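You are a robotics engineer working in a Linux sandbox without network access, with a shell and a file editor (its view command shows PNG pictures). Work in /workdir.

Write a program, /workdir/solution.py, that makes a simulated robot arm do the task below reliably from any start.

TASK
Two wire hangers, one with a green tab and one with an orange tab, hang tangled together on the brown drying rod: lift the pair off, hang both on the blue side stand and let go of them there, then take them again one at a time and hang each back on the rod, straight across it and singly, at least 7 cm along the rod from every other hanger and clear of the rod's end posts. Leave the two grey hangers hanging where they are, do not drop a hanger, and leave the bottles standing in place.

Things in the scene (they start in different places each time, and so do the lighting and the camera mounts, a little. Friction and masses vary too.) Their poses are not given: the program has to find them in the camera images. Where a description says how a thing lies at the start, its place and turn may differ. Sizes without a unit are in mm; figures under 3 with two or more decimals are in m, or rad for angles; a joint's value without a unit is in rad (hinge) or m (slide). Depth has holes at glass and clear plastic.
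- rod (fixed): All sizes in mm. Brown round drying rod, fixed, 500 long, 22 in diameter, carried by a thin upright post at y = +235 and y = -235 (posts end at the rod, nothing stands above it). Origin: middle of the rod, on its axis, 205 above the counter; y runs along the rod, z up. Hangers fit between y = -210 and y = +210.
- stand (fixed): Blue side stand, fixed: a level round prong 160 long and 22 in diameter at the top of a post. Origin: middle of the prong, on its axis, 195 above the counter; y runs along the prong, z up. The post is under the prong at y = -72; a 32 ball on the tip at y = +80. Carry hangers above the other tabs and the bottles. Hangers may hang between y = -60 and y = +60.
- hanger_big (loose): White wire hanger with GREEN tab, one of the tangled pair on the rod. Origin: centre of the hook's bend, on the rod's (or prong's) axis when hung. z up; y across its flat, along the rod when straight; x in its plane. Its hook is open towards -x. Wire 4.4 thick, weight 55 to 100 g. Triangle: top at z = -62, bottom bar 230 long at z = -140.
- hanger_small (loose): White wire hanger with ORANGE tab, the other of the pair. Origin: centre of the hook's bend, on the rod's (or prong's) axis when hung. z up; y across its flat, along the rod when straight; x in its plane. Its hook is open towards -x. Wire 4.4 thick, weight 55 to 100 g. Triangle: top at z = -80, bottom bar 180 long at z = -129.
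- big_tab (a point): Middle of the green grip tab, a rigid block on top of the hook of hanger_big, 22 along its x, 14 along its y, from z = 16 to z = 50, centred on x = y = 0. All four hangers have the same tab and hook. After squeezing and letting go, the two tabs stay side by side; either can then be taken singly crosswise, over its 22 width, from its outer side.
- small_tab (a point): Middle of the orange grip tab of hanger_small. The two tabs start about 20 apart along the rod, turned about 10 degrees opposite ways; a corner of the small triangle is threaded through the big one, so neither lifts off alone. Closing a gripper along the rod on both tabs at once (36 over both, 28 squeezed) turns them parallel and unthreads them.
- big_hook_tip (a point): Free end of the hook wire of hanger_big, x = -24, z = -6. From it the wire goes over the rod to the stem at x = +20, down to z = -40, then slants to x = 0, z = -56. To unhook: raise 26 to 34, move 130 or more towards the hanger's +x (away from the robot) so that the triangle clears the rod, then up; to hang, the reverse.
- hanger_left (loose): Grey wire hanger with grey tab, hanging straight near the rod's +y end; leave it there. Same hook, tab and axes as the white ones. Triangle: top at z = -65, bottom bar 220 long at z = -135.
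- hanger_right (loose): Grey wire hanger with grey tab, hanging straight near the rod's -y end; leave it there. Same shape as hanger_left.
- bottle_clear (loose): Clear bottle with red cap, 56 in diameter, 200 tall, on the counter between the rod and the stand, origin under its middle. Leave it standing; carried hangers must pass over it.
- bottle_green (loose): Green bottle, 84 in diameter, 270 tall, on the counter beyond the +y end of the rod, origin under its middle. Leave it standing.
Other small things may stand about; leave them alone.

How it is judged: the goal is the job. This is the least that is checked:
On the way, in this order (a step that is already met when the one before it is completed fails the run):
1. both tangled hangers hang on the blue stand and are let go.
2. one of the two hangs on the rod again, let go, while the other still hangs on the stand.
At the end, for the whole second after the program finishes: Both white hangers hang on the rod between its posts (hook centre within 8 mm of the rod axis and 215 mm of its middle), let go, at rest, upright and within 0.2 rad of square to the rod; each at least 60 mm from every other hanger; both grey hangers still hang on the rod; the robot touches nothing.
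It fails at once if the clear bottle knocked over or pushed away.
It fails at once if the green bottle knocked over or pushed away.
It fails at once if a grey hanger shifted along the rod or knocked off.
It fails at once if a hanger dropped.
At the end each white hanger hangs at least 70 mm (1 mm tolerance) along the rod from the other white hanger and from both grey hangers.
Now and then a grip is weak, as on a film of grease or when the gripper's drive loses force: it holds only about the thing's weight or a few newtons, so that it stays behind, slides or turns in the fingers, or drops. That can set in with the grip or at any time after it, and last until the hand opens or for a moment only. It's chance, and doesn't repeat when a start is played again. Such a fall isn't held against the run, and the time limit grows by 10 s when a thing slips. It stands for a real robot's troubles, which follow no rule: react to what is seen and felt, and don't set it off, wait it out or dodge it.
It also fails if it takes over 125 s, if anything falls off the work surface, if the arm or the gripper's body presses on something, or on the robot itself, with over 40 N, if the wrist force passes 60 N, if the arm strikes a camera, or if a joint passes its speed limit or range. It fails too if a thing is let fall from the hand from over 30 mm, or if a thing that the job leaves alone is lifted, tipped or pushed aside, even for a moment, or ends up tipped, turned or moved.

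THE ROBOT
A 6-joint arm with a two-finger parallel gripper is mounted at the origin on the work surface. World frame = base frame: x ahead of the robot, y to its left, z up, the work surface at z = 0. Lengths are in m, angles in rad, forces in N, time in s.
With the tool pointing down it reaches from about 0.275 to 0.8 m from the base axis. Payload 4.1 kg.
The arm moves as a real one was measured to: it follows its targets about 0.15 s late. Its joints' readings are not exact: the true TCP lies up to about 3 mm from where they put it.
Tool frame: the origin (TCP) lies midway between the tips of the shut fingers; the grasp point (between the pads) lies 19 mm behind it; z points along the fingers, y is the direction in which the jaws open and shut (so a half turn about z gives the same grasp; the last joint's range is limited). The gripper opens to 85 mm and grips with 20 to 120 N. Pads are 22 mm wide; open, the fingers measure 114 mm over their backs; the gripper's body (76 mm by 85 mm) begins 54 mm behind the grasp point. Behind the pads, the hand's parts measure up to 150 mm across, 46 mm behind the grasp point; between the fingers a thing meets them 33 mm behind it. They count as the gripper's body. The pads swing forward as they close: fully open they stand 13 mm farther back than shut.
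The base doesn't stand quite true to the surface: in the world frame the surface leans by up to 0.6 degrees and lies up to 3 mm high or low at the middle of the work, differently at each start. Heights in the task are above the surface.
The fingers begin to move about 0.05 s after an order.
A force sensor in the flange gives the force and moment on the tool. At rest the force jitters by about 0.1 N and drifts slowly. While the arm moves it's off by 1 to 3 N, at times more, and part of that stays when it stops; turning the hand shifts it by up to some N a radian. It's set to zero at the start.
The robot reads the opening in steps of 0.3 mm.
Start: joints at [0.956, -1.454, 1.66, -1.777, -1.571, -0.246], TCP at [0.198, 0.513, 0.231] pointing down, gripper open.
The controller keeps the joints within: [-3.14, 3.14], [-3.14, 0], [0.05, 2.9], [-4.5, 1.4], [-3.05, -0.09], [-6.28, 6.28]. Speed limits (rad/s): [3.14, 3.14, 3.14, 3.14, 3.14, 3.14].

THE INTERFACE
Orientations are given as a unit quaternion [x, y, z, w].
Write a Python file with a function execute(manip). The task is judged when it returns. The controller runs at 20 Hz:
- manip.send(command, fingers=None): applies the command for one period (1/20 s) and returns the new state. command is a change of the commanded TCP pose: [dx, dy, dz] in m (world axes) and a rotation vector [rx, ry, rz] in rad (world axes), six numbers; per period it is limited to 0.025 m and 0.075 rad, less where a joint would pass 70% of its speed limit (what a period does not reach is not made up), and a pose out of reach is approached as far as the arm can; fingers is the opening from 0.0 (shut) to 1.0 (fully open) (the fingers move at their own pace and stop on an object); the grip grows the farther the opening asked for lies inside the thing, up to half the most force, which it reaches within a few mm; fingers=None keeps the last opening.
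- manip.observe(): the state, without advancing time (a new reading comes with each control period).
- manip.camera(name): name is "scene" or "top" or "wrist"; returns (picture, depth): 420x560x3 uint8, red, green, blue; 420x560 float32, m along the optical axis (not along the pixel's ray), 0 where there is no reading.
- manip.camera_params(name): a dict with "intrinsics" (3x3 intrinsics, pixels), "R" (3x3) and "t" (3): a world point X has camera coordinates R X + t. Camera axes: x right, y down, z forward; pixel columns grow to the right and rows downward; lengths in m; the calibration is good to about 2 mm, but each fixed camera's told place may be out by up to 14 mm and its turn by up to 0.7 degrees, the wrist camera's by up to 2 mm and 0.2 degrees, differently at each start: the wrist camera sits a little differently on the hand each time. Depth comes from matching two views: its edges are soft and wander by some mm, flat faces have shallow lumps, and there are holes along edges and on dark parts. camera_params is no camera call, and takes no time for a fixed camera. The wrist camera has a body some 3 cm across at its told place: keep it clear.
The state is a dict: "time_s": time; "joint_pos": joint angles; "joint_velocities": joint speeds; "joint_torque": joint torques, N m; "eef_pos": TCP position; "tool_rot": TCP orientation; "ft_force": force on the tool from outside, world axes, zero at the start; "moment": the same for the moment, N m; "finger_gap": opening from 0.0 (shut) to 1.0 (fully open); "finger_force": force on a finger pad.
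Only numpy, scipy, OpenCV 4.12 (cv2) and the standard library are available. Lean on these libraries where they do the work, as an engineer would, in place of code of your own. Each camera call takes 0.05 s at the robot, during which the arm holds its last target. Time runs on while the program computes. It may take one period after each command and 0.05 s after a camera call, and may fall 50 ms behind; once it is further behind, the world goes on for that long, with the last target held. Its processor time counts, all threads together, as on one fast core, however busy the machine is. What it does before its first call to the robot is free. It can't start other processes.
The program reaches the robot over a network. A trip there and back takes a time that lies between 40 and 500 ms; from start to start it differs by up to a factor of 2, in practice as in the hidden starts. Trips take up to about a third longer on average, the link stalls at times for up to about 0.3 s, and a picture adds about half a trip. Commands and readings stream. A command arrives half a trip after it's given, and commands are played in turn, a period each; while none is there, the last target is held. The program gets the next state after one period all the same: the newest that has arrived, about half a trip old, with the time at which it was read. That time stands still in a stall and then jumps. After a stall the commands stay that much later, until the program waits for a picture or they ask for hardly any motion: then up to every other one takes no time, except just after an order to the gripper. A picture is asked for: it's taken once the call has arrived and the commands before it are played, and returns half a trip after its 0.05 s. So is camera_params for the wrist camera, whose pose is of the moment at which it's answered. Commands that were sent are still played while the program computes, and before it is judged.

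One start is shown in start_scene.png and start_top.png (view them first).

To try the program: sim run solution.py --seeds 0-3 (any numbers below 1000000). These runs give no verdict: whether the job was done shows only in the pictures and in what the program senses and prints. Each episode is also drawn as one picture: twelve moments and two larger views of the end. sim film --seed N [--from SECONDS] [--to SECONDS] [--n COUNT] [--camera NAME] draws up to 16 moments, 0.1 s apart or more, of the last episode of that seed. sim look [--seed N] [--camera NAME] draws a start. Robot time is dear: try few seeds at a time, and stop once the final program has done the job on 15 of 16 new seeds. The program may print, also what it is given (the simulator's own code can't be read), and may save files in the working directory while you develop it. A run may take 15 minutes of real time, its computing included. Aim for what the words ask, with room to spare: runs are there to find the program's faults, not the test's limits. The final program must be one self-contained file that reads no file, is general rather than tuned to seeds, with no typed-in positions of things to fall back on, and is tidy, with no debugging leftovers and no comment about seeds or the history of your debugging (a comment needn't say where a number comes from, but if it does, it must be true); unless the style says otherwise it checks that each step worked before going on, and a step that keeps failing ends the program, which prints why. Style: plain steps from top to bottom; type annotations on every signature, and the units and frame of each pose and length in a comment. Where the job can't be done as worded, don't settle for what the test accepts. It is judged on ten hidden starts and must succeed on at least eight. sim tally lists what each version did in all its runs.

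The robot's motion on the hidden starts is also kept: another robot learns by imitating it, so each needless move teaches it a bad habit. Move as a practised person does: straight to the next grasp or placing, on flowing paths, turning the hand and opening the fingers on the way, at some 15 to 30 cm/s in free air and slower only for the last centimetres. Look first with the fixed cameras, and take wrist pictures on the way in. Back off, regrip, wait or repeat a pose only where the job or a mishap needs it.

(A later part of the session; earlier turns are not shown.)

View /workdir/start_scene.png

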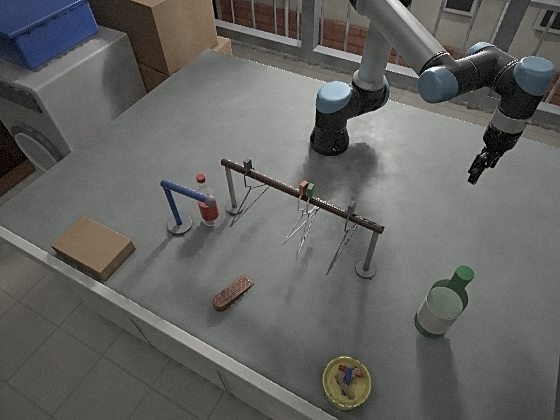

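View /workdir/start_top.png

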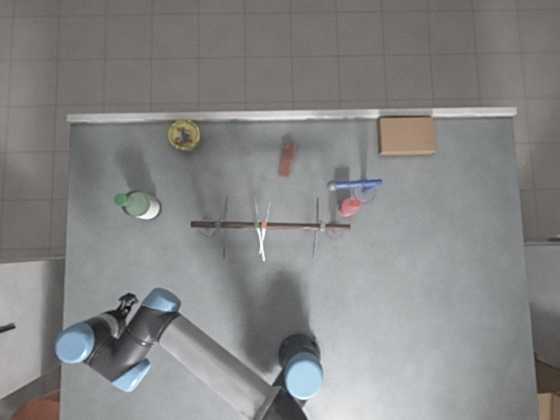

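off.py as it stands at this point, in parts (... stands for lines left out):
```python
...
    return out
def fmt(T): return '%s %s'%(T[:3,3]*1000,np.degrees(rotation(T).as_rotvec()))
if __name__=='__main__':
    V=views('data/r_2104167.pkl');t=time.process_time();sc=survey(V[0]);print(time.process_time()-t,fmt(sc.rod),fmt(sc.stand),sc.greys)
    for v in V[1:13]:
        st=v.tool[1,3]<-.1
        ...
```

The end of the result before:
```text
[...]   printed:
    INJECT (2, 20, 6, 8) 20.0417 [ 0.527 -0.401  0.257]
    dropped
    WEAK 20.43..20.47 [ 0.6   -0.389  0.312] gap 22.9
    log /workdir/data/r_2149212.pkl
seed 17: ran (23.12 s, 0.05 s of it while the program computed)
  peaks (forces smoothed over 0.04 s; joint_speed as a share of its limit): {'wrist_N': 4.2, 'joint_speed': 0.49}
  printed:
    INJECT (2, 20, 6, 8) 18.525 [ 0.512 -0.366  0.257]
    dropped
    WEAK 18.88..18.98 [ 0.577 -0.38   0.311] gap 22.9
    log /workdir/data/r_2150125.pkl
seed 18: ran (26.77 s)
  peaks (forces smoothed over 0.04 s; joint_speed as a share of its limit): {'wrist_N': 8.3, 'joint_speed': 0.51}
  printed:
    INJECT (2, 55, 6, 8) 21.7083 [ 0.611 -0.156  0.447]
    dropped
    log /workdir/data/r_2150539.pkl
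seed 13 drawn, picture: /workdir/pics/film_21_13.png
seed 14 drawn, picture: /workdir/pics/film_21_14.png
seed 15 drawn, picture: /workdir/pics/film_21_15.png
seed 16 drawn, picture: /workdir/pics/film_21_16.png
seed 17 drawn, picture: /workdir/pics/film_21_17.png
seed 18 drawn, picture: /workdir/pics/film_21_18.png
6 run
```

```bash
cd /workdir; python3 -c "
import pickle,cv2,numpy as np
R=[]
for f in (2149335,2148319,2148381,2149212,2150125,2150539):
    p=pickle.load(open('data/r_%d.pkl'%f,'rb'))['pics']
    R.append(np.hstack([cv2.resize(p[-3][1][90:300,190:470,::-1],(560,420)),cv2.resize(p[-2][1][130:400,30:390,::-1],(560,420))]))
cv2.imwrite('m.png',np.vstack([np.hstack(R[i:i+2]) for i in (0,2,4)]))"; sim tally | tail -2
```

View /workdir/m.png

```text
version 6, dev.py: 6 runs, on seeds 13-18; peak wrist force 12 N, highest fall 284 mm, largest shift of a thing to be left alone 15 mm
The program as it stands hasn't run.
```

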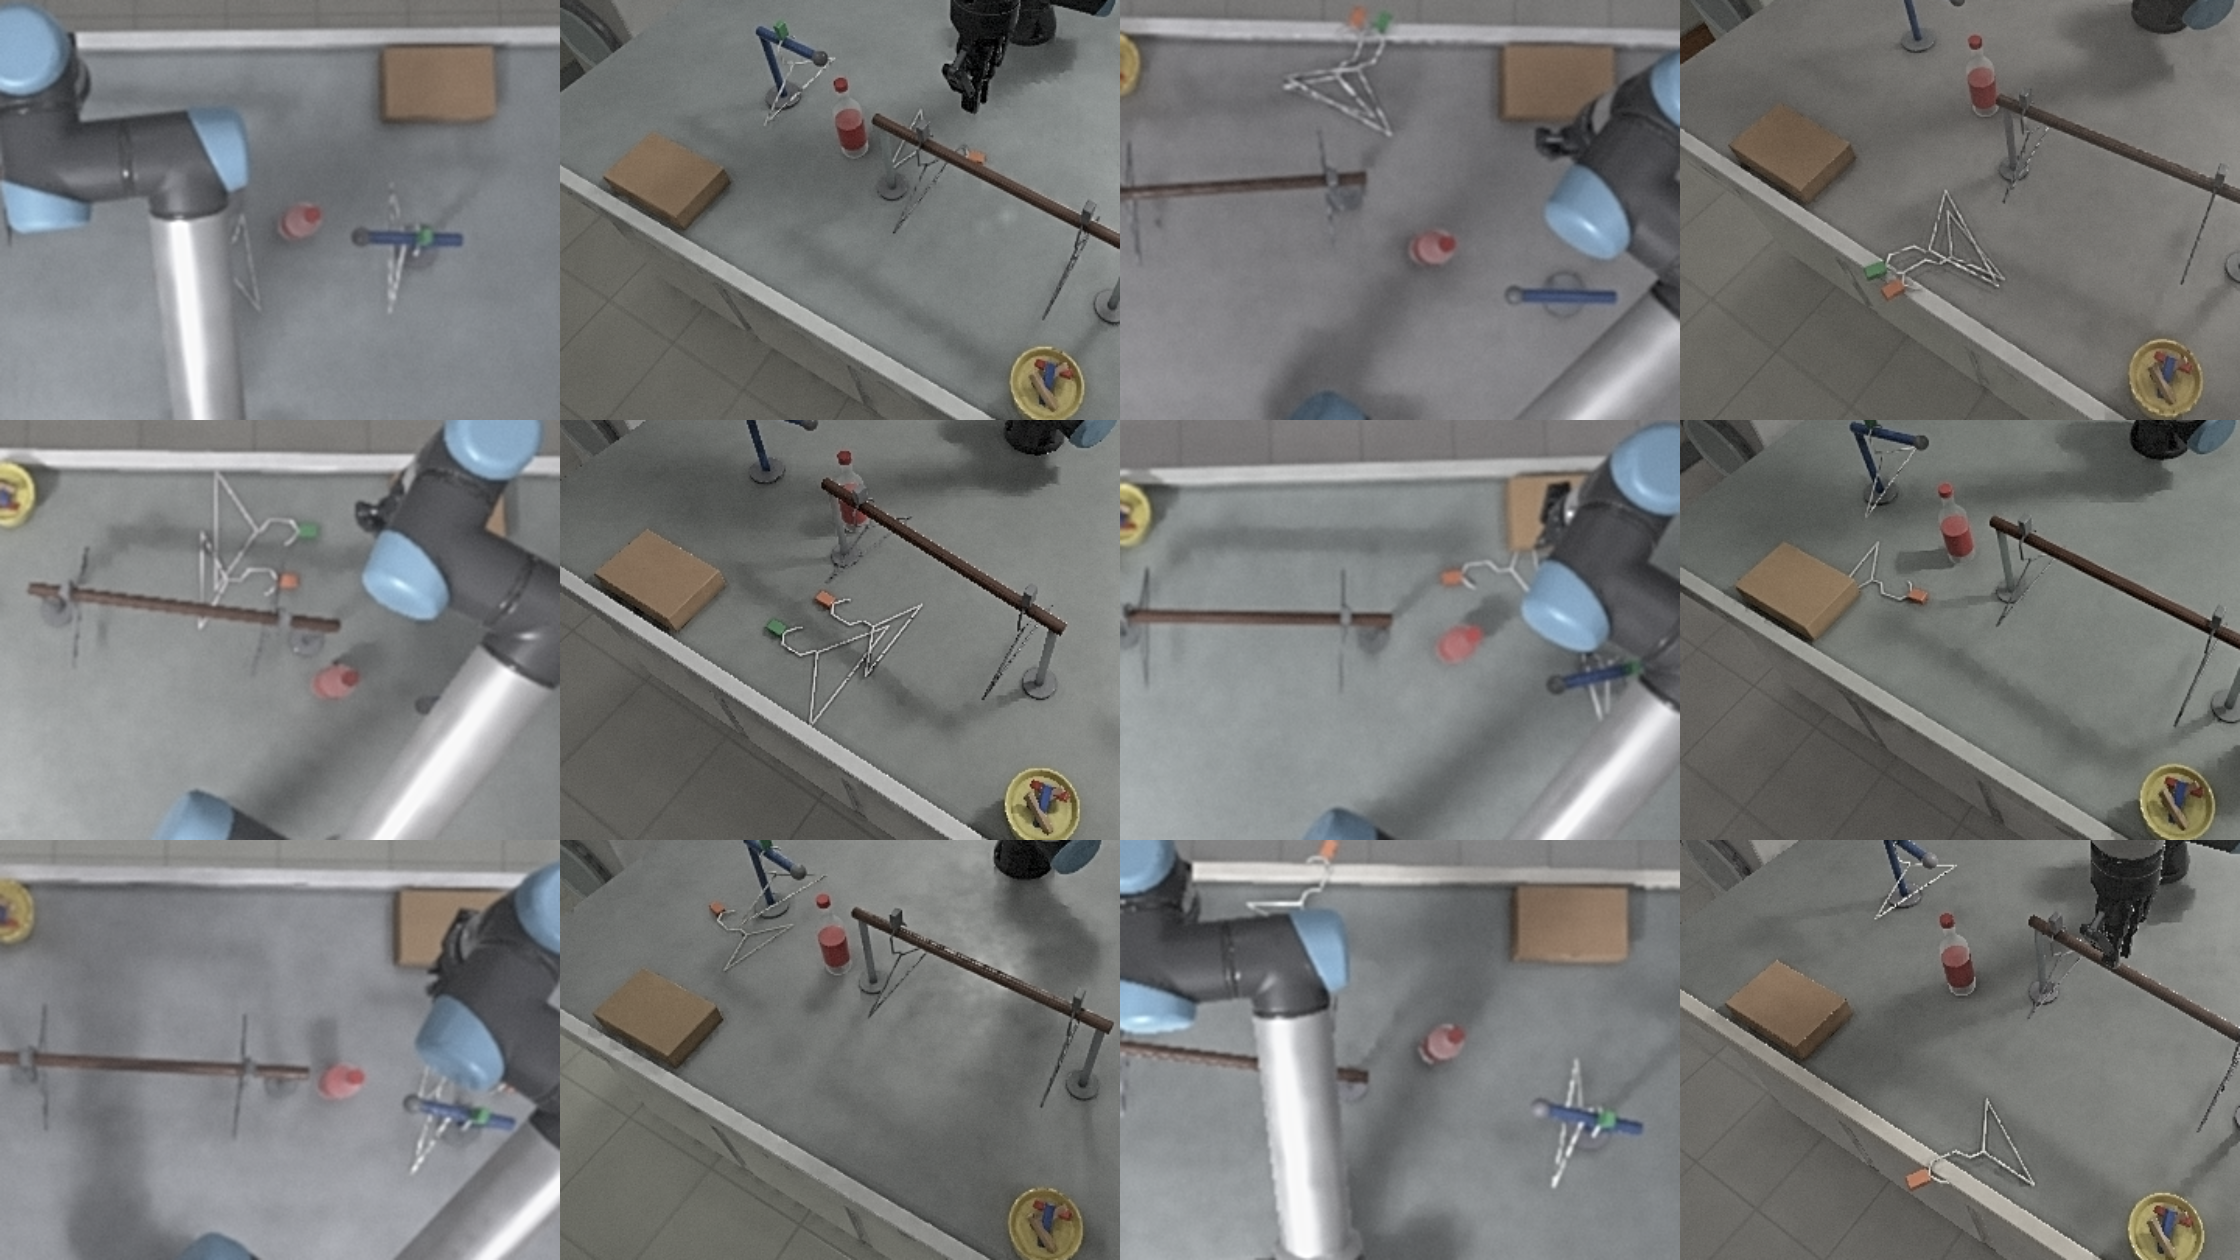

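```bash
cd /workdir; cp solution.py v2.py; cat > solution.py <<'E'
"""Move two tangled hangers from the rod to the stand, then hang them back singly.

Units are m, rad, N and s. A pose is a 4x4 matrix.
Bar frame (rod or prong): origin on the axis, y along it, x across it away from the robot, z up.
Hanger frame: origin at the centre of the hook; it equals a bar frame when the hanger hangs straight.
A grip is the pose of the tool in the frame of the hanger it holds.
"""
from dataclasses import dataclass, field
from itertools import product
from typing import Any, Callable

import cv2
import numpy as np
from scipy.optimize import least_squares
from scipy.spatial import cKDTree
from scipy.spatial.transform import Rotation, Slerp

Array = np.ndarray
Vector = Array | tuple[float, float, float]
Waypoint = tuple[Array, float]  # tool pose (world), speed on the way to it (m/s)

# The things.
BAR_RADIUS = 0.011  # m
ROD_HEIGHT, PRONG_HEIGHT = 0.205, 0.195  # m, axes above the counter
TAB_CENTRE = np.array([0.0, 0.0, 0.033])  # m, hanger frame
TAB_HALF = np.array([0.011, 0.007, 0.017])  # m, half sizes, hanger frame
TRIANGLES = {"green": (-0.062, -0.140, 0.115), "orange": (-0.080, -0.129, 0.090)}  # m: top z, bottom z, half width
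PAIR = tuple(TRIANGLES)
SPACING = 0.070  # m, least distance between hangers along the rod

# The robot.
PERIOD = 0.05  # s
FULL_OPENING = 0.085  # m
SHOULDER = np.array([0.0, 0.0, 0.1625])  # m, world
TOOL_LENGTH = 0.273  # m, from the wrist's centre to the TCP along tool z
WRIST_SIDE, WRIST_LINK = 0.1333, 0.0997  # m, the two offsets between the forearm's end and the wrist's centre
REACH = 0.78  # m, from the shoulder to the forearm's end, with the elbow still well bent
FAST, MEDIUM, SLOW = 0.27, 0.15, 0.07  # m/s
TURN_RATE = 1.35  # rad/s

# The hook's centre on its way off a bar (m, bar frame).
HOOK_LIFT = (0.002, 0.0, 0.029)  # raised just enough to pass over the bar
HOOK_EDGE = (0.035, 0.0, 0.029)  # its tip is past the bar
HOOK_FREE = (0.060, 0.0, 0.036)  # well clear of the bar
CORNER_LOW = (0.150, 0.0, 0.110)  # the triangle's corner is beside and below the bar
CORNER_HIGH = (0.150, 0.0, 0.175)  # the triangle's corner is beside and above the bar

# The handling.
GRIP_HEIGHT = 0.019  # m, TCP above the hook's centre
VIEW_HEIGHT = 0.050  # m, tool above its grasp pose for the picture on the way in
CARRY_HEIGHT = 0.220  # m, hook's centre above the rod: the triangle passes over tabs and bottle
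CLEAR_HEIGHT = 0.105  # m, TCP above the rod: the fingers pass over tabs and bottles
RELEASE_HEIGHT = 0.002  # m, hook's centre above the bar's axis when it is let go
PAIR_OPENING, SINGLE_OPENING = 0.060, 0.050  # m
SQUEEZE = 0.005  # m, how far inside the tabs the fingers are asked to close
FIRM = 15.0  # N on a pad
TRIES = 4


class Failure(Exception):
    """A step cannot be done; the message says why."""


class Dropped(Exception):
    """The fingers have lost what they held."""


# ---------------------------------------------------------------- geometry

def pose(position: Vector = (0.0, 0.0, 0.0), rotvec: Vector = (0.0, 0.0, 0.0)) -> Array:
    """Pose from a position (m) and a rotation vector (rad), both in the parent frame."""
    matrix = np.eye(4)
    matrix[:3, :3] = Rotation.from_rotvec(rotvec).as_matrix()
    matrix[:3, 3] = position
    return matrix


def inverse(frame: Array) -> Array:
    return np.linalg.inv(frame)


def rotation(frame: Array) -> Rotation:
    return Rotation.from_matrix(frame[:3, :3])


def turn_between(start: Array, end: Array) -> Array:
    """Rotation vector (rad, world axes) from one pose (world) to another."""
    return (rotation(end) * rotation(start).inv()).as_rotvec()


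def between(start: Array, end: Array, share: float) -> Array:
    """The pose (world) a share of the way from one pose to another."""
    blend = pose(rotvec=share * turn_between(start, end)) @ start
    blend[:3, 3] = (1 - share) * start[:3, 3] + share * end[:3, 3]
    return blend


def into(frame: Array, points: Array) -> Array:
    """World points (m) expressed in a frame."""
    return (points - frame[:3, 3]) @ frame[:3, :3]


def out_of(frame: Array, points: Array) -> Array:
    """A frame's points (m) expressed in the world."""
    return points @ frame[:3, :3].T + frame[:3, 3]


def along(bar: Array, y: float) -> Array:
    """The bar frame (world) moved y (m) along the bar."""
    return bar @ pose((0.0, y, 0.0))


def raised(frame: Array, height: float) -> Array:
    """The pose (world) moved up by height (m)."""
    return pose((0.0, 0.0, height)) @ frame


def at_height(frame: Array, z: float) -> Array:
    """The pose (world) moved up or down to z (m, world)."""
    return raised(frame, z - frame[2, 3])


def top_grip(yaw: float, y: float = 0.0) -> Array:
    """Grip on a tab from its top, the tool turned by yaw (rad) and shifted by y (m, hanger frame)."""
    return pose((0.0, y, GRIP_HEIGHT), (0.0, 0.0, yaw)) @ pose(rotvec=(np.pi, 0.0, 0.0))


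def stretch(tool: Array) -> float:
    """Distance (m) from the shoulder to the forearm's end for a tool pose (world)."""
    wrist = tool[:3, 3] - TOOL_LENGTH * tool[:3, 2] - SHOULDER
    heading = np.arctan2(wrist[1], wrist[0]) - np.arcsin(min(WRIST_SIDE / np.hypot(wrist[0], wrist[1]), 1.0))
    side = np.array([-np.sin(heading), np.cos(heading), 0.0])
    link = np.cross(tool[:3, 2], side)
    return float(np.linalg.norm(wrist - WRIST_SIDE * side - WRIST_LINK * link / np.linalg.norm(link)))


def pulled_in(tool: Array) -> Array:
    """The tool pose (world), moved towards the base's axis as far as reach demands."""
    tool = tool.copy()
    while stretch(tool) > REACH:
        tool[:2, 3] *= 0.99
    return tool


# ---------------------------------------------------------------- the robot

@dataclass
class View:
    """One picture."""
    hsv: Array  # OpenCV's hue, saturation and value per pixel
    points: Array  # m, world, per pixel; NaN where there is no depth
    intrinsics: Array  # 3x3, pixels
    camera: Array  # camera pose (world)
    tool: Array  # tool pose (world)


class Robot:
    """Flowing tool motion, the fingers and the cameras."""

    def __init__(self, manip: Any) -> None:
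        self.manip = manip
        self.target = self.tool()  # commanded tool pose (world)
        self.wrist_intrinsics, camera = self.calibration("wrist")
        self.wrist_mount = inverse(self.target) @ camera  # camera pose (tool frame)

    def calibration(self, name: str) -> tuple[Array, Array]:
        """A camera's intrinsics (pixels) and pose (world)."""
        params = self.manip.camera_params(name)
        return params["intrinsics"], inverse(pose(params["t"], Rotation.from_matrix(params["R"]).as_rotvec()))

    def tool(self) -> Array:
        """Measured tool pose (world)."""
        state = self.manip.observe()
        return pose(state["eef_pos"], Rotation.from_quat(state["tool_rot"]).as_rotvec())

    def gap(self) -> float:
        """Measured opening (m)."""
        return self.manip.observe()["finger_gap"] * FULL_OPENING

    def firm(self) -> bool:
        """Whether the fingers press on something as they should."""
        return self.manip.observe()["finger_force"] > FIRM

    def step(self, tool: Array, opening: float | None = None) -> None:
        """Command a tool pose (world) for one period, and an opening (m) if given."""
        command = np.r_[tool[:3, 3] - self.target[:3, 3], turn_between(self.target, tool)]
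        self.manip.send(command, None if opening is None else opening / FULL_OPENING)
        self.target = tool

    def wait(self, periods: int) -> None:
        for _ in range(periods):
            self.step(self.target)

    def move(self, path: list[Waypoint], opening: float | None = None,
             go_on: Callable[[], bool] | None = None) -> bool:
        """Pass the waypoints in one motion with rounded corners, setting the opening (m) on the way.

        If go_on turns false, brake and return False.
        """
        poses = np.array([self.target] + [tool for tool, _ in path])  # world
        durations = [max(np.linalg.norm(end[:3, 3] - start[:3, 3]) / speed,
                         np.linalg.norm(turn_between(start, end)) / TURN_RATE, 1e-3)
                     for start, (end, speed) in zip(poses, path)]
        times = np.cumsum([0.0] + durations)
        window = np.hanning(10)[1:-1] / np.hanning(10).sum()
        margin = (len(window) - 1) * PERIOD
        ticks = np.clip(np.arange(PERIOD - margin, times[-1] + margin + PERIOD, PERIOD), 0.0, times[-1])
        positions = np.column_stack([np.convolve(np.interp(ticks, times, axis), window, "valid")
                                     for axis in poses[:, :3, 3].T])
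        turns = Slerp(times, Rotation.from_matrix(poses[:, :3, :3]))(ticks)
        for index, position in enumerate(positions):
            last = self.target
            self.step(pose(position, turns[index:index + len(window)].mean(window).as_rotvec()),
                      opening if index == 0 else None)
            if go_on is not None and not go_on():
                latest = self.target
                for share in (1.75, 2.25, 2.5):
                    self.step(between(last, latest, share))
                return False
        return True

    def carry(self, path: list[Waypoint], width: float) -> None:
        """Move with a thing of a width (m) in the fingers; raise Dropped if they lose it."""
        if not self.move(path, go_on=lambda: self.gap() > width - 0.7 * SQUEEZE):
            raise Dropped

    def close(self, width: float) -> bool:
        """Close the fingers on a thing of a width (m); return whether they hold it firmly."""
        self.step(self.target, width - SQUEEZE)
        for _ in range(30):
            self.wait(1)
            if self.firm() and abs(self.gap() - width) < 0.0025:
                return True
        return False

    def let_go(self, opening: float) -> None:
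        """Let the lagging arm arrive, then open the fingers to an opening (m)."""
        self.wait(3)
        self.step(self.target, opening)
        self.wait(3)

    def look(self, name: str = "wrist") -> View:
        """Take a picture; for the wrist camera the lagging arm first comes to rest."""
        if name == "wrist":
            self.wait(3)
        picture, depth = self.manip.camera(name)
        tool = self.tool()
        if name == "wrist":
            intrinsics, camera = self.wrist_intrinsics, tool @ self.wrist_mount
        else:
            intrinsics, camera = self.calibration(name)
        rows, columns = np.indices(depth.shape, dtype=np.float32)
        depth = np.where(depth > 0, depth, np.float32(np.nan))
        points = cv2.transform(np.dstack([columns * depth, rows * depth, depth]),
                               np.c_[camera[:3, :3] @ inverse(intrinsics), camera[:3, 3]])
        return View(cv2.cvtColor(picture, cv2.COLOR_RGB2HSV), points, intrinsics, camera, tool)


# ---------------------------------------------------------------- seeing

@dataclass
class Bar:
    """The rod or the stand's prong."""
    colour: str
    frame: Array  # bar frame (world), refined by the wrist pictures
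    ends: tuple[float, float]  # m, y of its ends in that frame


@dataclass
class Scene:
    """Where the job is done."""
    rod: Bar  # its origin is where the pair hangs at the start
    stand: Bar  # its origin is where the pair is to hang
    greys: tuple[float, float]  # m, y of the grey hangers in the rod's frame
    overview: View  # the first picture from above
    hung: dict[str, Array] = field(default_factory=dict)  # poses (world) of the white hangers that were hung up


@dataclass
class Load:
    """What the fingers hold."""
    colours: tuple[str, ...]
    grip: Array  # tool pose (hanger frame)
    width: float  # m, between the pads


def coloured(view: View, colour: str) -> Array:
    """Mask of the pixels that have a colour and a depth."""
    hue, saturation, value = cv2.split(view.hsv)
    if colour == "green":
        mask = (hue > 45) & (hue < 88) & (saturation > 60) & (value > 15)
    elif colour == "orange":
        mask = (hue > 4) & (hue < 22) & (saturation > 90) & (value > 40)
    elif colour == "brown":
        mask = ((hue < 22) | (hue > 172)) & (saturation > 35)
    else:
        mask = (hue > 98) & (hue < 125) & (saturation > 65)
    return mask & np.isfinite(view.points[..., 2])


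def thinned(points: Array, count: int) -> Array:
    """At most about count of the points, evenly taken."""
    return points[::len(points) // count + 1].astype(float)


def heights(view: View) -> Array:
    """Height (m) above the counter per pixel; NaN outside the arm's working area."""
    x, y, z = np.moveaxis(view.points, -1, 0)
    area = (x > -0.2) & (np.abs(np.hypot(x, y) - 0.6) < 0.35)
    low = thinned(view.points[area & (np.abs(z) < 0.04)], 1500)
    plane = least_squares(lambda p: low[:, :2] @ p[:2] + p[2] - low[:, 2], np.zeros(3), loss="soft_l1", f_scale=0.002).x
    return np.where(area, z - plane[0] * x - plane[1] * y - plane[2], np.nan)


def bar_from_above(points: Array, name: str) -> tuple[Array, float]:
    """Bar frame (world) in the middle of the points (m, world) on a bar's top, and their half length (m)."""
    if len(points) < 40:
        raise Failure(f"the {name} is not seen from above")
    dx, dy, x, y = cv2.fitLine(np.float32(points[:, :2] * 1000), cv2.DIST_WELSCH, 12.0, 0.01, 0.001).ravel()
    bar = pose((x / 1000, y / 1000, np.median(points[:, 2]) - 0.8 * BAR_RADIUS), (0.0, 0.0, np.arctan(-dx / dy)))
    local = into(bar, points)
    low, high = np.percentile(local[np.abs(local[:, 0]) < 1.5 * BAR_RADIUS, 1], [1, 99])
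    return along(bar, (low + high) / 2), (high - low) / 2


def survey(view: View) -> Scene:
    """Find the rod, the hangers on it and the stand in the top camera's picture."""
    height = np.where(view.points[..., 0] > 0.25, heights(view), np.nan)  # m; the robot itself is left out
    on_rod = coloured(view, "brown") & (np.abs(height - ROD_HEIGHT - 0.008) < 0.015)
    on_prong = coloured(view, "blue") & (np.abs(height - PRONG_HEIGHT - 0.008) < 0.015)
    rod, half = bar_from_above(view.points[on_rod], "rod")
    stand = along(bar_from_above(view.points[on_prong], "stand")[0], 0.008)  # the ball hides 16 mm of the prong

    # The tabs are the bumps on the rod: a grey one near each end and the pair between them.
    bumps = into(rod, view.points[np.abs(height - ROD_HEIGHT - 0.045) < 0.020])  # m, rod frame
    ys = np.sort(bumps[(np.abs(bumps[:, 0]) < 0.025) & (np.abs(bumps[:, 1]) < half), 1])
    tabs = [float(group.mean()) for group in np.split(ys, np.flatnonzero(np.diff(ys) > 0.025) + 1) if len(group) > 3]
    if len(tabs) != 3:
        raise Failure(f"expected two grey hangers and the pair on the rod, but saw {len(tabs)} groups of tabs")
    right, pair, left = tabs  # m, y in the rod frame

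    # On the prong, keep 60 mm from whatever stands in the hangers' way beside its tip.
    x, y, _ = into(stand, view.points[(height > 0.06) & (height < 0.30)]).T  # m, stand frame
    nearest = np.min(y[(np.abs(x) > 0.045) & (x > -0.15) & (x < 0.29) & (y > -0.04)], initial=1.0)
    place = float(np.clip(nearest - 0.060, -0.040, -0.015))
    return Scene(Bar("brown", along(rod, pair), (-0.25 - pair, 0.25 - pair)),
                 Bar("blue", along(stand, place), (-0.08 - place, 0.096 - place)), (right - pair, left - pair), view)


def refine_bar(view: View, bar: Bar, near: float = 0.0) -> None:
    """Correct a bar's frame by a cylinder fitted to a wrist picture around y = near (m, bar frame)."""
    guess = along(bar.frame, near)
    local = into(guess, view.points[coloured(view, bar.colour)])
    x, y, z = thinned(local[np.all(np.abs(local) < (0.04, 0.12, 0.03), axis=1)], 1200).T
    if len(x) < 200:
        raise Failure(f"the {bar.colour} bar is not in the wrist picture")
    fit = least_squares(lambda p: np.hypot(x - p[0] + p[2] * y, z - p[1] - p[3] * y) - BAR_RADIUS,
                        [np.median(x), np.median(z) - 0.8 * BAR_RADIUS, 0.0, 0.0], loss="cauchy", f_scale=0.001)
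    if np.median(np.abs(fit.fun)) > 0.002:
        raise Failure(f"the {bar.colour} bar does not look round in the wrist picture")
    bar.frame = along(guess @ pose((fit.x[0], 0.0, fit.x[1]), (0.0, 0.0, fit.x[2])), -near)


def find_hanger(view: View, colour: str, guess: Array, extent: Vector, bar: Bar) -> Array | None:
    """Pose (world) of a hanger by a bar, from a box fitted to its tab.

    The tab is sought within an extent (m, hanger axes) of where it is for the guessed pose (world).
    """
    centre = guess @ pose(TAB_CENTRE)
    mask = coloured(view, colour)
    points = view.points[mask]
    off_bar = np.linalg.norm(into(bar.frame, points)[:, ::2], axis=1) > BAR_RADIUS + 0.004
    mask[mask] = off_bar & np.all(np.abs(into(centre, points)) < extent, axis=1)
    _, labels, stats, _ = cv2.connectedComponentsWithStats(mask.astype(np.uint8))
    areas = stats[1:, cv2.CC_STAT_AREA]
    if areas.max(initial=0) < 150:
        return None
    local = into(centre, thinned(view.points[labels == 1 + np.argmax(areas)], 500))
    top = local[local[:, 2] > np.percentile(local[:, 2], 95) - 0.003]
    start = np.r_[np.median(top, axis=0) - (0.0, 0.0, TAB_HALF[2]), np.zeros(3)]

    def misfit(p: Array) -> Array:
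        outside = np.abs((local - p[:3]) @ Rotation.from_rotvec(p[3:]).as_matrix()) - TAB_HALF
        distance = np.linalg.norm(np.maximum(outside, 0.0), axis=1) + np.minimum(outside.max(axis=1), 0.0)
        return np.r_[distance, 0.2 * (p[:3] - start[:3]), 0.01 * p[3:]]

    fit = least_squares(misfit, start, loss="soft_l1", f_scale=0.001, x_scale=[1, 1, 1, 50, 50, 50], max_nfev=20)
    return centre @ pose(fit.x[:3], fit.x[3:]) @ pose(-TAB_CENTRE)


def hanging(view: View, bar: Bar, colours: tuple[str, ...], span: float) -> dict[str, Array]:
    """Poses (bar frame) of those of the given hangers that hang on a bar within span (m) of its origin."""
    found = {}
    for colour in colours:
        hanger = find_hanger(view, colour, bar.frame, (0.035, span, 0.03), bar)
        if hanger is not None:
            local = inverse(bar.frame) @ hanger
            if np.hypot(local[0, 3], local[2, 3]) < 0.012:
                found[colour] = local
    return found


def in_hand(view: View, load: Load, bar: Bar) -> list[Array]:
    """Poses (world) of the held hangers, which can only slide and turn in the plane of the pads."""
    expected = view.tool @ inverse(load.grip)
    tab = out_of(inverse(load.grip), TAB_CENTRE)  # m, tool frame
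    hangers = []
    for colour in load.colours:
        seen = find_hanger(view, colour, expected, (0.04, 0.035, 0.05), bar)
        if seen is None:
            raise Dropped
        slide = (into(view.tool, out_of(seen, TAB_CENTRE)) - tab) * (1.0, 0.0, 1.0)  # m, tool frame
        turn = turn_between(expected, seen) @ view.tool[:3, 1]  # rad, about the jaws' axis
        slip = pose(tab + slide, (0.0, turn if abs(turn) > 0.05 else 0.0, 0.0)) @ pose(-tab)
        hangers.append(view.tool @ slip @ inverse(load.grip))
    return hangers


# ---------------------------------------------------------------- paths

def beside(place: Array, position: Vector, grip: Array) -> Array:
    """Tool pose (world) for a hanger at a position (m, in the bar frame place), swung about the bar to be in reach."""
    for tilt in np.arange(0.0, 0.6, 0.02):
        tool = place @ pose(rotvec=(0.0, -tilt, 0.0)) @ pose(position) @ grip
        if stretch(tool) < REACH:
            return tool
    raise Failure("the place beside the bar is out of reach")


def overhead(scene: Scene, place: Array, grip: Array) -> Array:
    """Tool pose (world) for a hanger at carrying height over the way in to a place (bar frame, world)."""
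    return pulled_in(at_height(place @ pose(CORNER_HIGH), scene.rod.frame[2, 3] + CARRY_HEIGHT) @ grip)


def way_in(place: Array, grip: Array) -> list[Waypoint]:
    """Down past a bar and in, until the hook is about to pass over a place (bar frame, world)."""
    return [(beside(place, position, grip), FAST) for position in (CORNER_HIGH, CORNER_LOW, HOOK_FREE)]


def way_across(scene: Scene, start: Array, end: Array, grip: Array) -> list[Waypoint]:
    """Off the bar at one place, over tabs and bottle, and in to another place (bar frames, world)."""
    return ([(beside(start, HOOK_FREE, grip), MEDIUM), (beside(start, CORNER_LOW, grip), FAST),
             (beside(start, CORNER_HIGH, grip), FAST)]
            + [(overhead(scene, between(start, end, share), grip), FAST) for share in (0.2, 0.5, 0.8)]
            + way_in(end, grip))


def way_round(start: Array, end: Array) -> list[Waypoint]:
    """Round the base from one tool pose to another (world), turning the way that keeps the last joint in range."""
    def polar(tool: Array) -> Array:
        yaw = (np.arctan2(tool[0, 1], -tool[1, 1]) + 0.75 * np.pi) % (2 * np.pi) - 0.75 * np.pi
        return np.array([np.hypot(tool[0, 3], tool[1, 3]), np.arctan2(tool[1, 3], tool[0, 3]), tool[2, 3], yaw])

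    unturned = [pose(rotvec=(0.0, 0.0, -polar(tool)[3])) @ tool for tool in (start, end)]
    path = []
    for share in np.linspace(0.2, 1.0, 5):
        radius, heading, z, yaw = (1 - share) * polar(start) + share * polar(end)
        tool = pose(rotvec=(0.0, 0.0, yaw)) @ between(*unturned, share)
        tool[:3, 3] = radius * np.cos(heading), radius * np.sin(heading), z
        path.append((pulled_in(tool), FAST))
    return path


def viewing_pose(place: Array, together: bool) -> Array:
    """Tool pose (world) above a place (bar frame, world), jaws along the bar for the pair or else across it."""
    return raised(place @ top_grip(np.pi if together else np.pi / 2), VIEW_HEIGHT)


def go_above(robot: Robot, scene: Scene, view_pose: Array) -> None:
    """Take the open hand up off the tabs and to a viewing pose (world), over whatever lies between."""
    clear = raised(robot.target, 0.040)
    path = [(clear, MEDIUM)] if robot.target[2, 3] < view_pose[2, 3] else []
    if np.linalg.norm(view_pose[:2, 3] - clear[:2, 3]) > 0.1:
        z = scene.rod.frame[2, 3] + CLEAR_HEIGHT - 0.015  # m, world
        path += [(at_height(between(clear, view_pose, share), z), FAST) for share in (0.2, 0.7)]
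    robot.move(path + [(view_pose, FAST)])


# ---------------------------------------------------------------- taking and hanging

def take(robot: Robot, scene: Scene, bar: Bar, colours: tuple[str, ...], together: bool) -> tuple[Load, Array]:
    """From the viewing pose, grip the hangers on a bar together, or else the one nearest its +y end, and raise.

    Return the load and the place (bar frame, world) above which it is held.
    """
    for _ in range(TRIES):
        view = robot.look()
        refine_bar(view, bar)
        found = hanging(view, bar, colours, 0.06)
        if len(found) < len(colours):
            raise Failure(f"not all of the hangers ({', '.join(colours)}) are seen on the {bar.colour} bar")
        ys = {colour: out_of(local, TAB_CENTRE)[1] for colour, local in found.items()}  # m, bar frame
        if together:
            aside, y = 0.0, float(np.mean(list(ys.values())))
            load = Load(colours, top_grip(np.pi), 4 * TAB_HALF[1])
        else:
            outer = max(ys, key=ys.get)
            aside, y = 0.008 if len(colours) > 1 else 0.0, ys[outer]  # m: pads and lift stay off the other tab
            load = Load((outer,), top_grip(np.pi / 2, aside), 2 * TAB_HALF[0])
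        grasp, place = along(bar.frame, y) @ load.grip, along(bar.frame, y + aside)

        robot.move([(raised(grasp, 0.030), MEDIUM), (grasp, SLOW)])
        if robot.close(load.width):
            robot.move([(place @ pose(HOOK_LIFT) @ load.grip, SLOW)], go_on=robot.firm)
            hangers = [inverse(place) @ hanger for hanger in in_hand(robot.look(), load, bar)]  # bar frame
            lift = min(hanger[2, 3] for hanger in hangers)  # m
            straight = all(rotation(hanger).magnitude() < 0.12 for hanger in hangers)
            if robot.firm() and straight and lift > HOOK_LIFT[2] - 0.004:
                return load, place
            if lift > 2 * RELEASE_HEIGHT:
                robot.move([(raised(robot.target, RELEASE_HEIGHT - lift), SLOW)])
        print(f"weak grip on {' and '.join(load.colours)}: taking hold again")
        robot.let_go(PAIR_OPENING if together else SINGLE_OPENING)
        robot.move([(raised(grasp, VIEW_HEIGHT), MEDIUM)])
    raise Failure(f"no firm grip on the {bar.colour} bar in {TRIES} tries")


def hang(robot: Robot, scene: Scene, load: Load, bar: Bar, y: float) -> None:
    """Pass the hook over a bar at y (m, bar frame), lower it and let go, allowing for any slip in the fingers."""
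    view = robot.look()
    refine_bar(view, bar, y)
    lowest = min(in_hand(view, load, bar), key=lambda hanger: hanger[2, 3])
    grip, place = inverse(lowest) @ view.tool, along(bar.frame, y)
    robot.carry([(place @ pose(HOOK_EDGE) @ grip, MEDIUM), (place @ pose(HOOK_LIFT) @ grip, 1.5 * SLOW),
                 (raised(place @ grip, RELEASE_HEIGHT), SLOW)], load.width)
    robot.let_go(SINGLE_OPENING)
    scene.hung.update({colour: place for colour in load.colours})


# ---------------------------------------------------------------- a fallen hanger

def wire(colour: str) -> Array:
    """Points (m, hanger frame) along a hanger's wire."""
    top, bottom, half = TRIANGLES[colour]
    x, z = np.transpose([(-0.024, -0.006), (-0.015, 0.009), (0.0, 0.013), (0.02, 0.004), (0.02, -0.04), (0.0, -0.056),
                         (0.0, top), (half, bottom), (-half, bottom), (0.0, top)])
    length = np.r_[0.0, np.cumsum(np.hypot(np.diff(x), np.diff(z)))]
    stops = np.arange(0.0, length[-1], 0.006)
    return np.column_stack([np.interp(stops, length, x), np.zeros_like(stops), np.interp(stops, length, z)])


def fallen_tab(view: View, colour: str, near: Array) -> Array:
    """Points (m, world) of the tab-sized patch of a colour on the counter that is nearest a point (m, world)."""
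    mask = (coloured(view, colour) & (heights(view) < 0.06) & (view.points[..., 2] > -0.03)).astype(np.uint8)
    _, labels, stats, _ = cv2.connectedComponentsWithStats(cv2.dilate(mask, np.ones((3, 3))))
    patches = [view.points[(labels == label) & (mask > 0)]
               for label in 1 + np.flatnonzero(stats[1:, cv2.CC_STAT_AREA] > 50)]
    sizes = [np.sort(cv2.minAreaRect(patch[:, :2])[1]) for patch in patches]  # m
    tabs = [patch for patch, size in zip(patches, sizes) if 0.013 < size[0] < 0.035 and 0.022 < size[1] < 0.05]
    if not tabs:
        raise Failure(f"the fallen {colour} hanger is not seen on the counter")
    return min(tabs, key=lambda tab: np.linalg.norm(tab[:, :2].mean(axis=0) - near[:2]))


def lying_pose(view: View, colour: str, near: Array) -> Array:
    """Pose (world) of a hanger that lies flat near a point (m, world): its wire is matched to thin bright lines."""
    tab = fallen_tab(view, colour, near)
    top = np.percentile(tab[:, 2], 70)  # m, world
    centre = np.r_[cv2.minAreaRect(tab[tab[:, 2] > top - 0.004, :2])[0], top - TAB_HALF[1]]
    lines = cv2.morphologyEx(view.hsv[..., 2], cv2.MORPH_TOPHAT, np.ones((11, 11)))
    lines = cv2.GaussianBlur(np.minimum(lines, 50).astype(np.float32), (0, 0), 2.0)
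    points = wire(colour)

    def match(hanger: Array) -> float:
        pixels = (into(view.camera, out_of(hanger, points)) @ view.intrinsics.T).astype(np.float32)
        return float(cv2.remap(lines, pixels[None, :, :2] / pixels[None, :, 2:], None, cv2.INTER_LINEAR).mean())

    return max((pose(centre, (0.0, 0.0, yaw)) @ pose(rotvec=(face * np.pi / 2, 0.0, 0.0)) @ pose(-TAB_CENTRE)
                for yaw, face in product(np.radians(np.arange(0, 360, 1.5)), (1, -1))), key=match)


def face_grip(face: float, lean: float, tcp: Vector) -> Array:
    """Grip across a tab's width, leaning (rad) from its top towards its +y (face 1) or -y (face -1) side.

    tcp (m, hanger frame) is given for the +y side.
    """
    grip = pose(rotvec=(-face * lean, 0.0, 0.0)) @ top_grip(face * np.pi / 2)
    grip[:3, 3] = np.multiply(tcp, (1.0, face, 1.0))
    return grip


def way_off_counter(view: View, scene: Scene, colour: str, hanger: Array) -> tuple[Array, Array]:
    """A grip from above on a lying hanger (pose, world), and the shift (m, world) after which it can be lifted."""
    places = [along(scene.rod.frame, y) for y in scene.greys] + list(scene.hung.values())
    above = cKDTree(np.vstack(
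        [out_of(bar.frame, np.linspace((0, bar.ends[0], 0), (0, bar.ends[1], 0), 60)) for bar in (scene.rod, scene.stand)]
        + [out_of(place, np.linspace((-0.115, 0, 0), (0.115, 0, 0), 30)) for place in places])[:, :2])
    height = heights(view)
    things = thinned(view.points[(height > 0.03) & (height < 0.28)], 3000)[:, :2]
    posts = [along(scene.rod.frame, scene.rod.ends[0] + 0.015), along(scene.rod.frame, scene.rod.ends[1] - 0.015),
             along(scene.stand.frame, scene.stand.ends[0] + 0.008)]
    standing = cKDTree(np.vstack([things[above.query(things)[0] > 0.03]] + [post[:2, 3] for post in posts]))
    # The hand from above, as discs (m, tool frame): its two sides, the wrist and the camera.
    discs = np.array([(0.0, 0.035, 0.0), (0.0, -0.035, 0.0), (0.0, 0.0, 0.0), (0.079, 0.025, 0.0)])
    radii = np.array([0.040, 0.040, 0.056, 0.036])
    outline = out_of(hanger, wire(colour))[:, :2]
    upright = face_grip(np.sign(hanger[2, 1]), np.pi / 2, (0.0, -0.004, 0.033))

    ways = []
    for grip, heading in product((upright, upright @ pose(rotvec=(0.0, 0.0, np.pi))), np.radians(range(0, 360, 15))):
        for distance in np.arange(0.0, 0.25, 0.015):
            shift = distance * np.array([np.cos(heading), np.sin(heading), 0.0])
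            tool = pose(shift) @ hanger @ grip
            hand, wires = out_of(tool, discs)[:, :2], outline + shift[:2]
            if (np.any(np.minimum(above.query(hand)[0], standing.query(hand)[0]) < radii) or stretch(tool) > REACH
                    or (distance > 0 and standing.query(wires)[0].min() < 0.012)):
                break
            if above.query(wires)[0].min() > 0.03 and stretch(raised(tool, ROD_HEIGHT + CLEAR_HEIGHT)) < REACH:
                ways.append((distance, grip, shift))
                break
    if not ways:
        raise Failure(f"the fallen {colour} hanger lies where the hand cannot safely get it")
    return min(ways, key=lambda way: way[0])[1:]


def free_spot(scene: Scene, face: float) -> Array:
    """Pose (world) for a hanger lying on empty counter to the robot's right, its tab towards the base."""
    height = heights(scene.overview)
    things, counter = (cKDTree(thinned(scene.overview.points[mask], 6000)[:, :2])
                       for mask in (height > 0.025, np.abs(height) < 0.01))
    for heading in np.radians(range(-70, -101, -5)):
        outward = np.array([np.cos(heading), np.sin(heading)])
        strip = np.outer([0.45, 0.6, 0.75], outward)  # m, world: under the leaning hand, the tab and the triangle
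        if things.query(strip)[0].min() > 0.14 and counter.query(strip)[0].max() < 0.02:
            return (pose(np.r_[strip[1], TAB_HALF[1]], (0.0, 0.0, heading - face * np.pi / 2))
                    @ pose(rotvec=(face * np.pi / 2, 0.0, 0.0)) @ pose(-TAB_CENTRE))
    raise Failure("there is no empty counter on which to regrip the fallen hanger")


def grip_lying(robot: Robot, grasp: Array) -> None:
    """Come down to a grasp (tool pose, world) on a lying hanger's tab and close on it."""
    robot.move([(raised(grasp, 0.04), FAST), (grasp, SLOW)])
    for _ in range(TRIES):
        robot.wait(3)
        if robot.close(2 * TAB_HALF[0]):
            return
        robot.let_go(SINGLE_OPENING)
    raise Failure(f"no firm grip on the fallen hanger in {TRIES} tries")


def pick_up(robot: Robot, scene: Scene, colour: str, near: Array) -> Load:
    """Pick a hanger off the counter near a point (m, world), with a grip in which it can be hung."""
    clear = scene.rod.frame[2, 3] + CLEAR_HEIGHT  # m, world z
    width = 2 * TAB_HALF[0]

    # Find it, roughly with the scene camera and then from above with the wrist camera.
    tab = fallen_tab(robot.look("scene"), colour, near).mean(axis=0)  # m, world
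    above = at_height(pose(tab) @ top_grip(np.pi / 2, 0.02), clear)
    robot.move(way_round(robot.target, above))
    view = robot.look()
    hanger = lying_pose(view, colour, tab)
    face = float(np.sign(hanger[2, 1]))

    # Take it from above, slide it out from under the bars, and lay it down where the hand has room to lean.
    grip, shift = way_off_counter(view, scene, colour, hanger)
    spot = free_spot(scene, face)
    robot.move(way_round(robot.target, at_height(hanger @ grip, clear)), 0.040)
    grip_lying(robot, hanger @ grip)
    slid = raised(pose(shift) @ hanger @ grip, 0.012)
    robot.carry([(raised(robot.target, 0.012), SLOW), (slid, MEDIUM), (at_height(slid, clear), FAST)]
                + way_round(at_height(slid, clear), at_height(spot @ grip, clear))
                + [(raised(spot @ grip, 0.06), FAST)], width)
    counter = robot.look().points[..., 2]  # m, world z
    spot = raised(spot, float(np.median(counter[np.abs(counter) < 0.025])))
    robot.carry([(raised(spot @ grip, 0.003), SLOW)], width)
    robot.let_go(SINGLE_OPENING)

    # Take it again at a slant, so that the hand stays above the bar when the hanger is upright.
    slanted = face_grip(face, np.radians(40), (0.0, 0.0035, 0.025))
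    over = raised(robot.target, 0.05)
    robot.move([(over, MEDIUM)] + way_round(over, raised(spot @ slanted, 0.05)))
    grip_lying(robot, spot @ slanted)
    return Load((colour,), slanted, width)


def rescue(robot: Robot, scene: Scene, colour: str, bar: Bar, y: float) -> None:
    """Pick up a fallen hanger and hang it on a bar at y (m, bar frame), or next to a hanger that is there."""
    for _ in range(2):
        try:
            load = pick_up(robot, scene, colour, robot.target[:3, 3])
            if any(np.linalg.norm(other - along(bar.frame, y)) < 0.05 for other in scene.hung.values()):
                y += np.copysign(0.022, load.grip[1, 3])
            place = along(bar.frame, y)
            high = at_height(robot.target, scene.rod.frame[2, 3] + CARRY_HEIGHT)
            robot.carry([(raised(robot.target, 0.02), SLOW), (high, FAST)]
                        + way_round(high, overhead(scene, place, load.grip)) + way_in(place, load.grip), load.width)
            hang(robot, scene, load, bar, y)
            clear = at_height(robot.target, scene.rod.frame[2, 3] + CLEAR_HEIGHT)
            robot.move([(clear, MEDIUM)] + way_round(clear, at_height(viewing_pose(place, False), clear[2, 3])))
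            return
        except Dropped:
            print(f"the {colour} hanger slipped again")
            withdraw(robot, scene)
    raise Failure(f"the {colour} hanger keeps slipping from the fingers")


def withdraw(robot: Robot, scene: Scene) -> None:
    """After a slip, open the fingers and rise clear of everything."""
    z = max(robot.target[2, 3], scene.rod.frame[2, 3] + CLEAR_HEIGHT)  # m, world
    robot.move([(pulled_in(at_height(robot.target, z)), MEDIUM)], SINGLE_OPENING)


# ---------------------------------------------------------------- the job

def transfer(robot: Robot, scene: Scene, source: Bar, colours: tuple[str, ...], together: bool,
             bar: Bar, y: float) -> tuple[str, ...]:
    """From the viewing pose, move the pair or one hanger to y (m, bar frame) on the other bar; return its colours."""
    for _ in range(TRIES):
        before = source.frame[:3, 3]  # m, world
        try:
            load, start = take(robot, scene, source, colours, together)
        except Dropped:
            raise Failure(f"a hanger came off the {source.colour} bar as it was gripped") from None
        if together:  # what the top camera had wrong about the rod, it has wrong about the stand too
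            bar.frame = pose(source.frame[:3, 3] - before) @ bar.frame
        for colour in load.colours:
            scene.hung.pop(colour, None)
        end = along(bar.frame, y)
        try:
            robot.carry(way_across(scene, start, end, load.grip), load.width)
            hang(robot, scene, load, bar, y)
            return load.colours
        except Dropped:
            print(f"{' and '.join(load.colours)} slipped from the fingers")

        # It may have been caught by the bar that the hand is near; otherwise it lies on the counter.
        lost_at = robot.target[:3, 3]  # m, world
        withdraw(robot, scene)
        caught = {}
        nearest, place = min((source, start), (bar, end), key=lambda side: np.linalg.norm(side[1][:3, 3] - lost_at))
        if np.linalg.norm(place[:2, 3] - lost_at[:2]) < 0.19:
            over = at_height(viewing_pose(place, together), robot.target[2, 3])
            robot.move([(pulled_in(over), FAST), (viewing_pose(place, together), FAST)], PAIR_OPENING)
            caught = hanging(robot.look(), nearest, load.colours, 0.25)
        if nearest is source and caught:
            if len(caught) < len(load.colours):
                raise Failure("one of the pair stayed on the rod and the other fell")
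            continue
        scene.hung.update({colour: bar.frame @ local for colour, local in caught.items()})
        for colour in load.colours:
            if colour not in caught:
                withdraw(robot, scene)
                rescue(robot, scene, colour, bar, y)
        return load.colours
    raise Failure(f"the hangers kept slipping back onto the {source.colour} bar")


def do_job(robot: Robot) -> None:
    # 1. Find everything from above, and divide the rod between the grey hangers into three.
    scene = survey(robot.look("top"))
    rod, stand = scene.rod, scene.stand
    room = (scene.greys[1] - scene.greys[0]) / 3  # m
    if room < SPACING + 0.005:
        raise Failure("the grey hangers leave too little room on the rod")
    far, near = scene.greys[1] - room, scene.greys[0] + room  # m, y in the rod's frame

    # 2. Go to the pair, rising above the height of the green bottle on the way.
    above_pair = viewing_pose(rod.frame, together=True)
    risen = at_height(between(robot.target, above_pair, 0.3), rod.frame[2, 3] + CLEAR_HEIGHT)
    robot.move([(risen, FAST), (above_pair, FAST)], PAIR_OPENING)

    # 3. Squeeze both tabs together, which unthreads the hangers, and hang both on the stand.
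    waiting = transfer(robot, scene, rod, PAIR, True, stand, 0.0)

    # 4. Take them one at a time and hang each in its own place on the rod, the far one first.
    for slot in (far, near):
        go_above(robot, scene, viewing_pose(stand.frame, together=False))
        moved = transfer(robot, scene, stand, waiting, False, rod, slot)
        waiting = tuple(colour for colour in waiting if colour not in moved)

    # 5. Rise clear and check that both hang straight and apart.
    go_above(robot, scene, raised(viewing_pose(along(rod.frame, near + 0.04), together=False), 0.08))
    view = robot.look()
    refine_bar(view, rod, (far + near) / 2)
    found = hanging(view, rod, PAIR, 0.25)
    if len(found) < 2:
        raise Failure("the hangers are not both seen on the rod")
    if any(rotation(local).magnitude() > 0.2 for local in found.values()):
        raise Failure("a hanger looks crooked on the rod")
    if np.diff(np.sort([local[1, 3] for local in found.values()] + list(scene.greys))).min() < SPACING:
        raise Failure("the hangers hang too close together")
    print("done: both hangers hang singly on the rod")


def execute(manip: Any) -> None:
    try:
        do_job(Robot(manip))
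    except Failure as reason:
        print(f"stopped: {reason}")
E
cat > off2.py <<'E'
from off import *
import solution as S
def ang(f):
    d=pickle.load(open(f,'rb'))
    e=[]
    for c,fi,s in d['states'][::20]:
        T=pose(s['eef_pos'],Rotation.from_quat(s['tool_rot']).as_rotvec());q=s['joint_pos'][2]
        e.append(stretch(T)-np.sqrt(.425**2+.3922**2+2*.425*.3922*np.cos(q)))
    print('stretch err',np.abs(e).max())
ang('data/r_2104167.pkl')
import glob
for f in sorted(glob.glob('data/r_21[2-9]*')):
    V=views(f);sc=survey(V[0]);print(f,fmt(sc.rod.frame),fmt(sc.stand.frame),np.array(sc.greys)*1000,np.array(sc.stand.ends)*1000,fmt(free_spot(sc,1)))
    for v in V:
        if v.name=='scene':
            for c in PAIR:
                try: t=fallen_tab(v,c,v.tool[:3,3]);print('   ',c,len(t),t.mean(0)*1000)
                except Failure as e: print('   ',e)
E
OMP_NUM_THREADS=1 python3 off2.py
```

```text
stretch err 0.00032115949355882023
data/r_2129037.pkl [449.7  84.3 193.2] [0.  0.  6.2] [ 529.5 -283.8  177.6] [ 0.   0.  -2.4] [-155.6  201.1] [-40. 136.] [ 216.5 -594.8    7. ] [  20.5 -116.4 -116.4]
data/r_2129324.pkl [474.9  75.2 198.3] [ 0.   0.  -6.3] [ 514.4 -370.5  187.1] [ 0.  0. -4.] [-155.7  166. ] [-65. 111.] [ 216.5 -594.8    7. ] [  20.5 -116.4 -116.4]
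data/r_2129987.pkl [553.9 145.2 215.5] [ 0.   0.  -5.6] [ 516.1 -340.2  200.7] [0.  0.  3.8] [-169.   129.9] [-65. 111.] [ 216.5 -594.8    7. ] [  20.5 -116.4 -116.4]
data/r_2129992.pkl [497.   51.1 206.2] [0.  0.  1.1] [ 449.  -279.2  195.6] [0.  0.  9.1] [-160.   188.9] [-40. 136.] [ 216.5 -594.8    7. ] [  20.5 -116.4 -116.4]
data/r_2141244.pkl [550.1  91.8 200.6] [ 0.   0.  -3.4] [ 529.6 -288.5  186.1] [0.  0.  8.8] [-140.1  156.7] [-65. 111.] [ 216.5 -594.8    7. ] [  20.5 -116.4 -116.4]
data/r_2141425.pkl [473.5 289.  202. ] [ 0.   0.  -3.2] [ 506.1 -415.8  188. ] [0.  0.  0.1] [-201.8  133.6] [-65. 111.] [ 216.5 -594.8    7. ] [  20.5 -116.4 -116.4]
data/r_2141801.pkl [576.4  70.8 208.4] [0.  0.  3.5] [ 441.9 -296.6  198.4] [ 0.   0.  -2.2] [-174.1  176. ] [-40. 136.] [ 216.5 -594.8    7. ] [  20.5 -116.4 -116.4]
data/r_2141904.pkl [559.1 116.8 208.9] [ 0.   0.  -1.5] [ 527.2 -402.2  203.3] [0.  0.  5.4] [-179.8  157.7] [-65. 111.] [ 216.5 -594.8    7. ] [  20.5 -116.4 -116.4]
data/r_2144652.pkl [563.7  87.1 201.9] [0.  0.  3.3] [ 509.9 -360.3  193.7] [0. 0. 5.] [-194.6  107.5] [-40. 136.] [ 216.5 -594.8    7. ] [  20.5 -116.4 -116.4]
data/r_2144713.pkl [459.1 135.5 203.5] [ 0.   0.  -5.1] [ 539.2 -339.3  183. ] [0.  0.  9.6] [-142.5  217.6] [-65. 111.] [ 216.5 -594.8    7. ] [  20.5 -116.4 -116.4]
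data/r_2144940.pkl [551.1 214.6 199.6] [ 0.   0.  -4.8] [ 486.1 -304.7  187.4] [ 0.   0.  -0.5] [-120.   184.4] [-65. 111.] [ 216.5 -594.8    7. ] [  20.5 -116.4 -116.4]
data/r_2144956.pkl [533.8 126.2 199.7] [ 0.   0.  -6.3] [ 393.9 -356.6  190.9] [0.  0.  6.4] [-205.1  111.5] [-65. 111.] [ 216.5 -594.8    7. ] [  20.5 -116.4 -116.4]
data/r_2148319.pkl [555.9 219.1 202. ] [0.  0.  4.8] [ 401.9 -371.5  194.5] [0.  0.  0.5] [-198.4  140.6] [-65. 111.] [ 216.5 -594.8    7. ] [  20.5 -116.4 -116.4]
Traceback (most recent call last):
  File "/workdir/off2.py", line 17, in <module>
    try: t=fallen_tab(v,c,v.tool[:3,3]);print('   ',c,len(t),t.mean(0)*1000)
           ~~~~~~~~~~^^^^^^^^^^^^^^^^^^
  File "/workdir/solution.py", line 548, in fallen_tab
    sizes = [np.sort(cv2.minAreaRect(patch[:, :2])[1]) for patch in patches]  # m
                     ~~~~~~~~~~~~~~~^^^^^^^^^^^^^^
cv2.error: OpenCV(4.12.0) /io/opencv/modules/imgproc/src/convhull.cpp:143: error: (-215:Assertion failed) total >= 0 && (depth == CV_32F || depth == CV_32S) in function 'convexHull'
```

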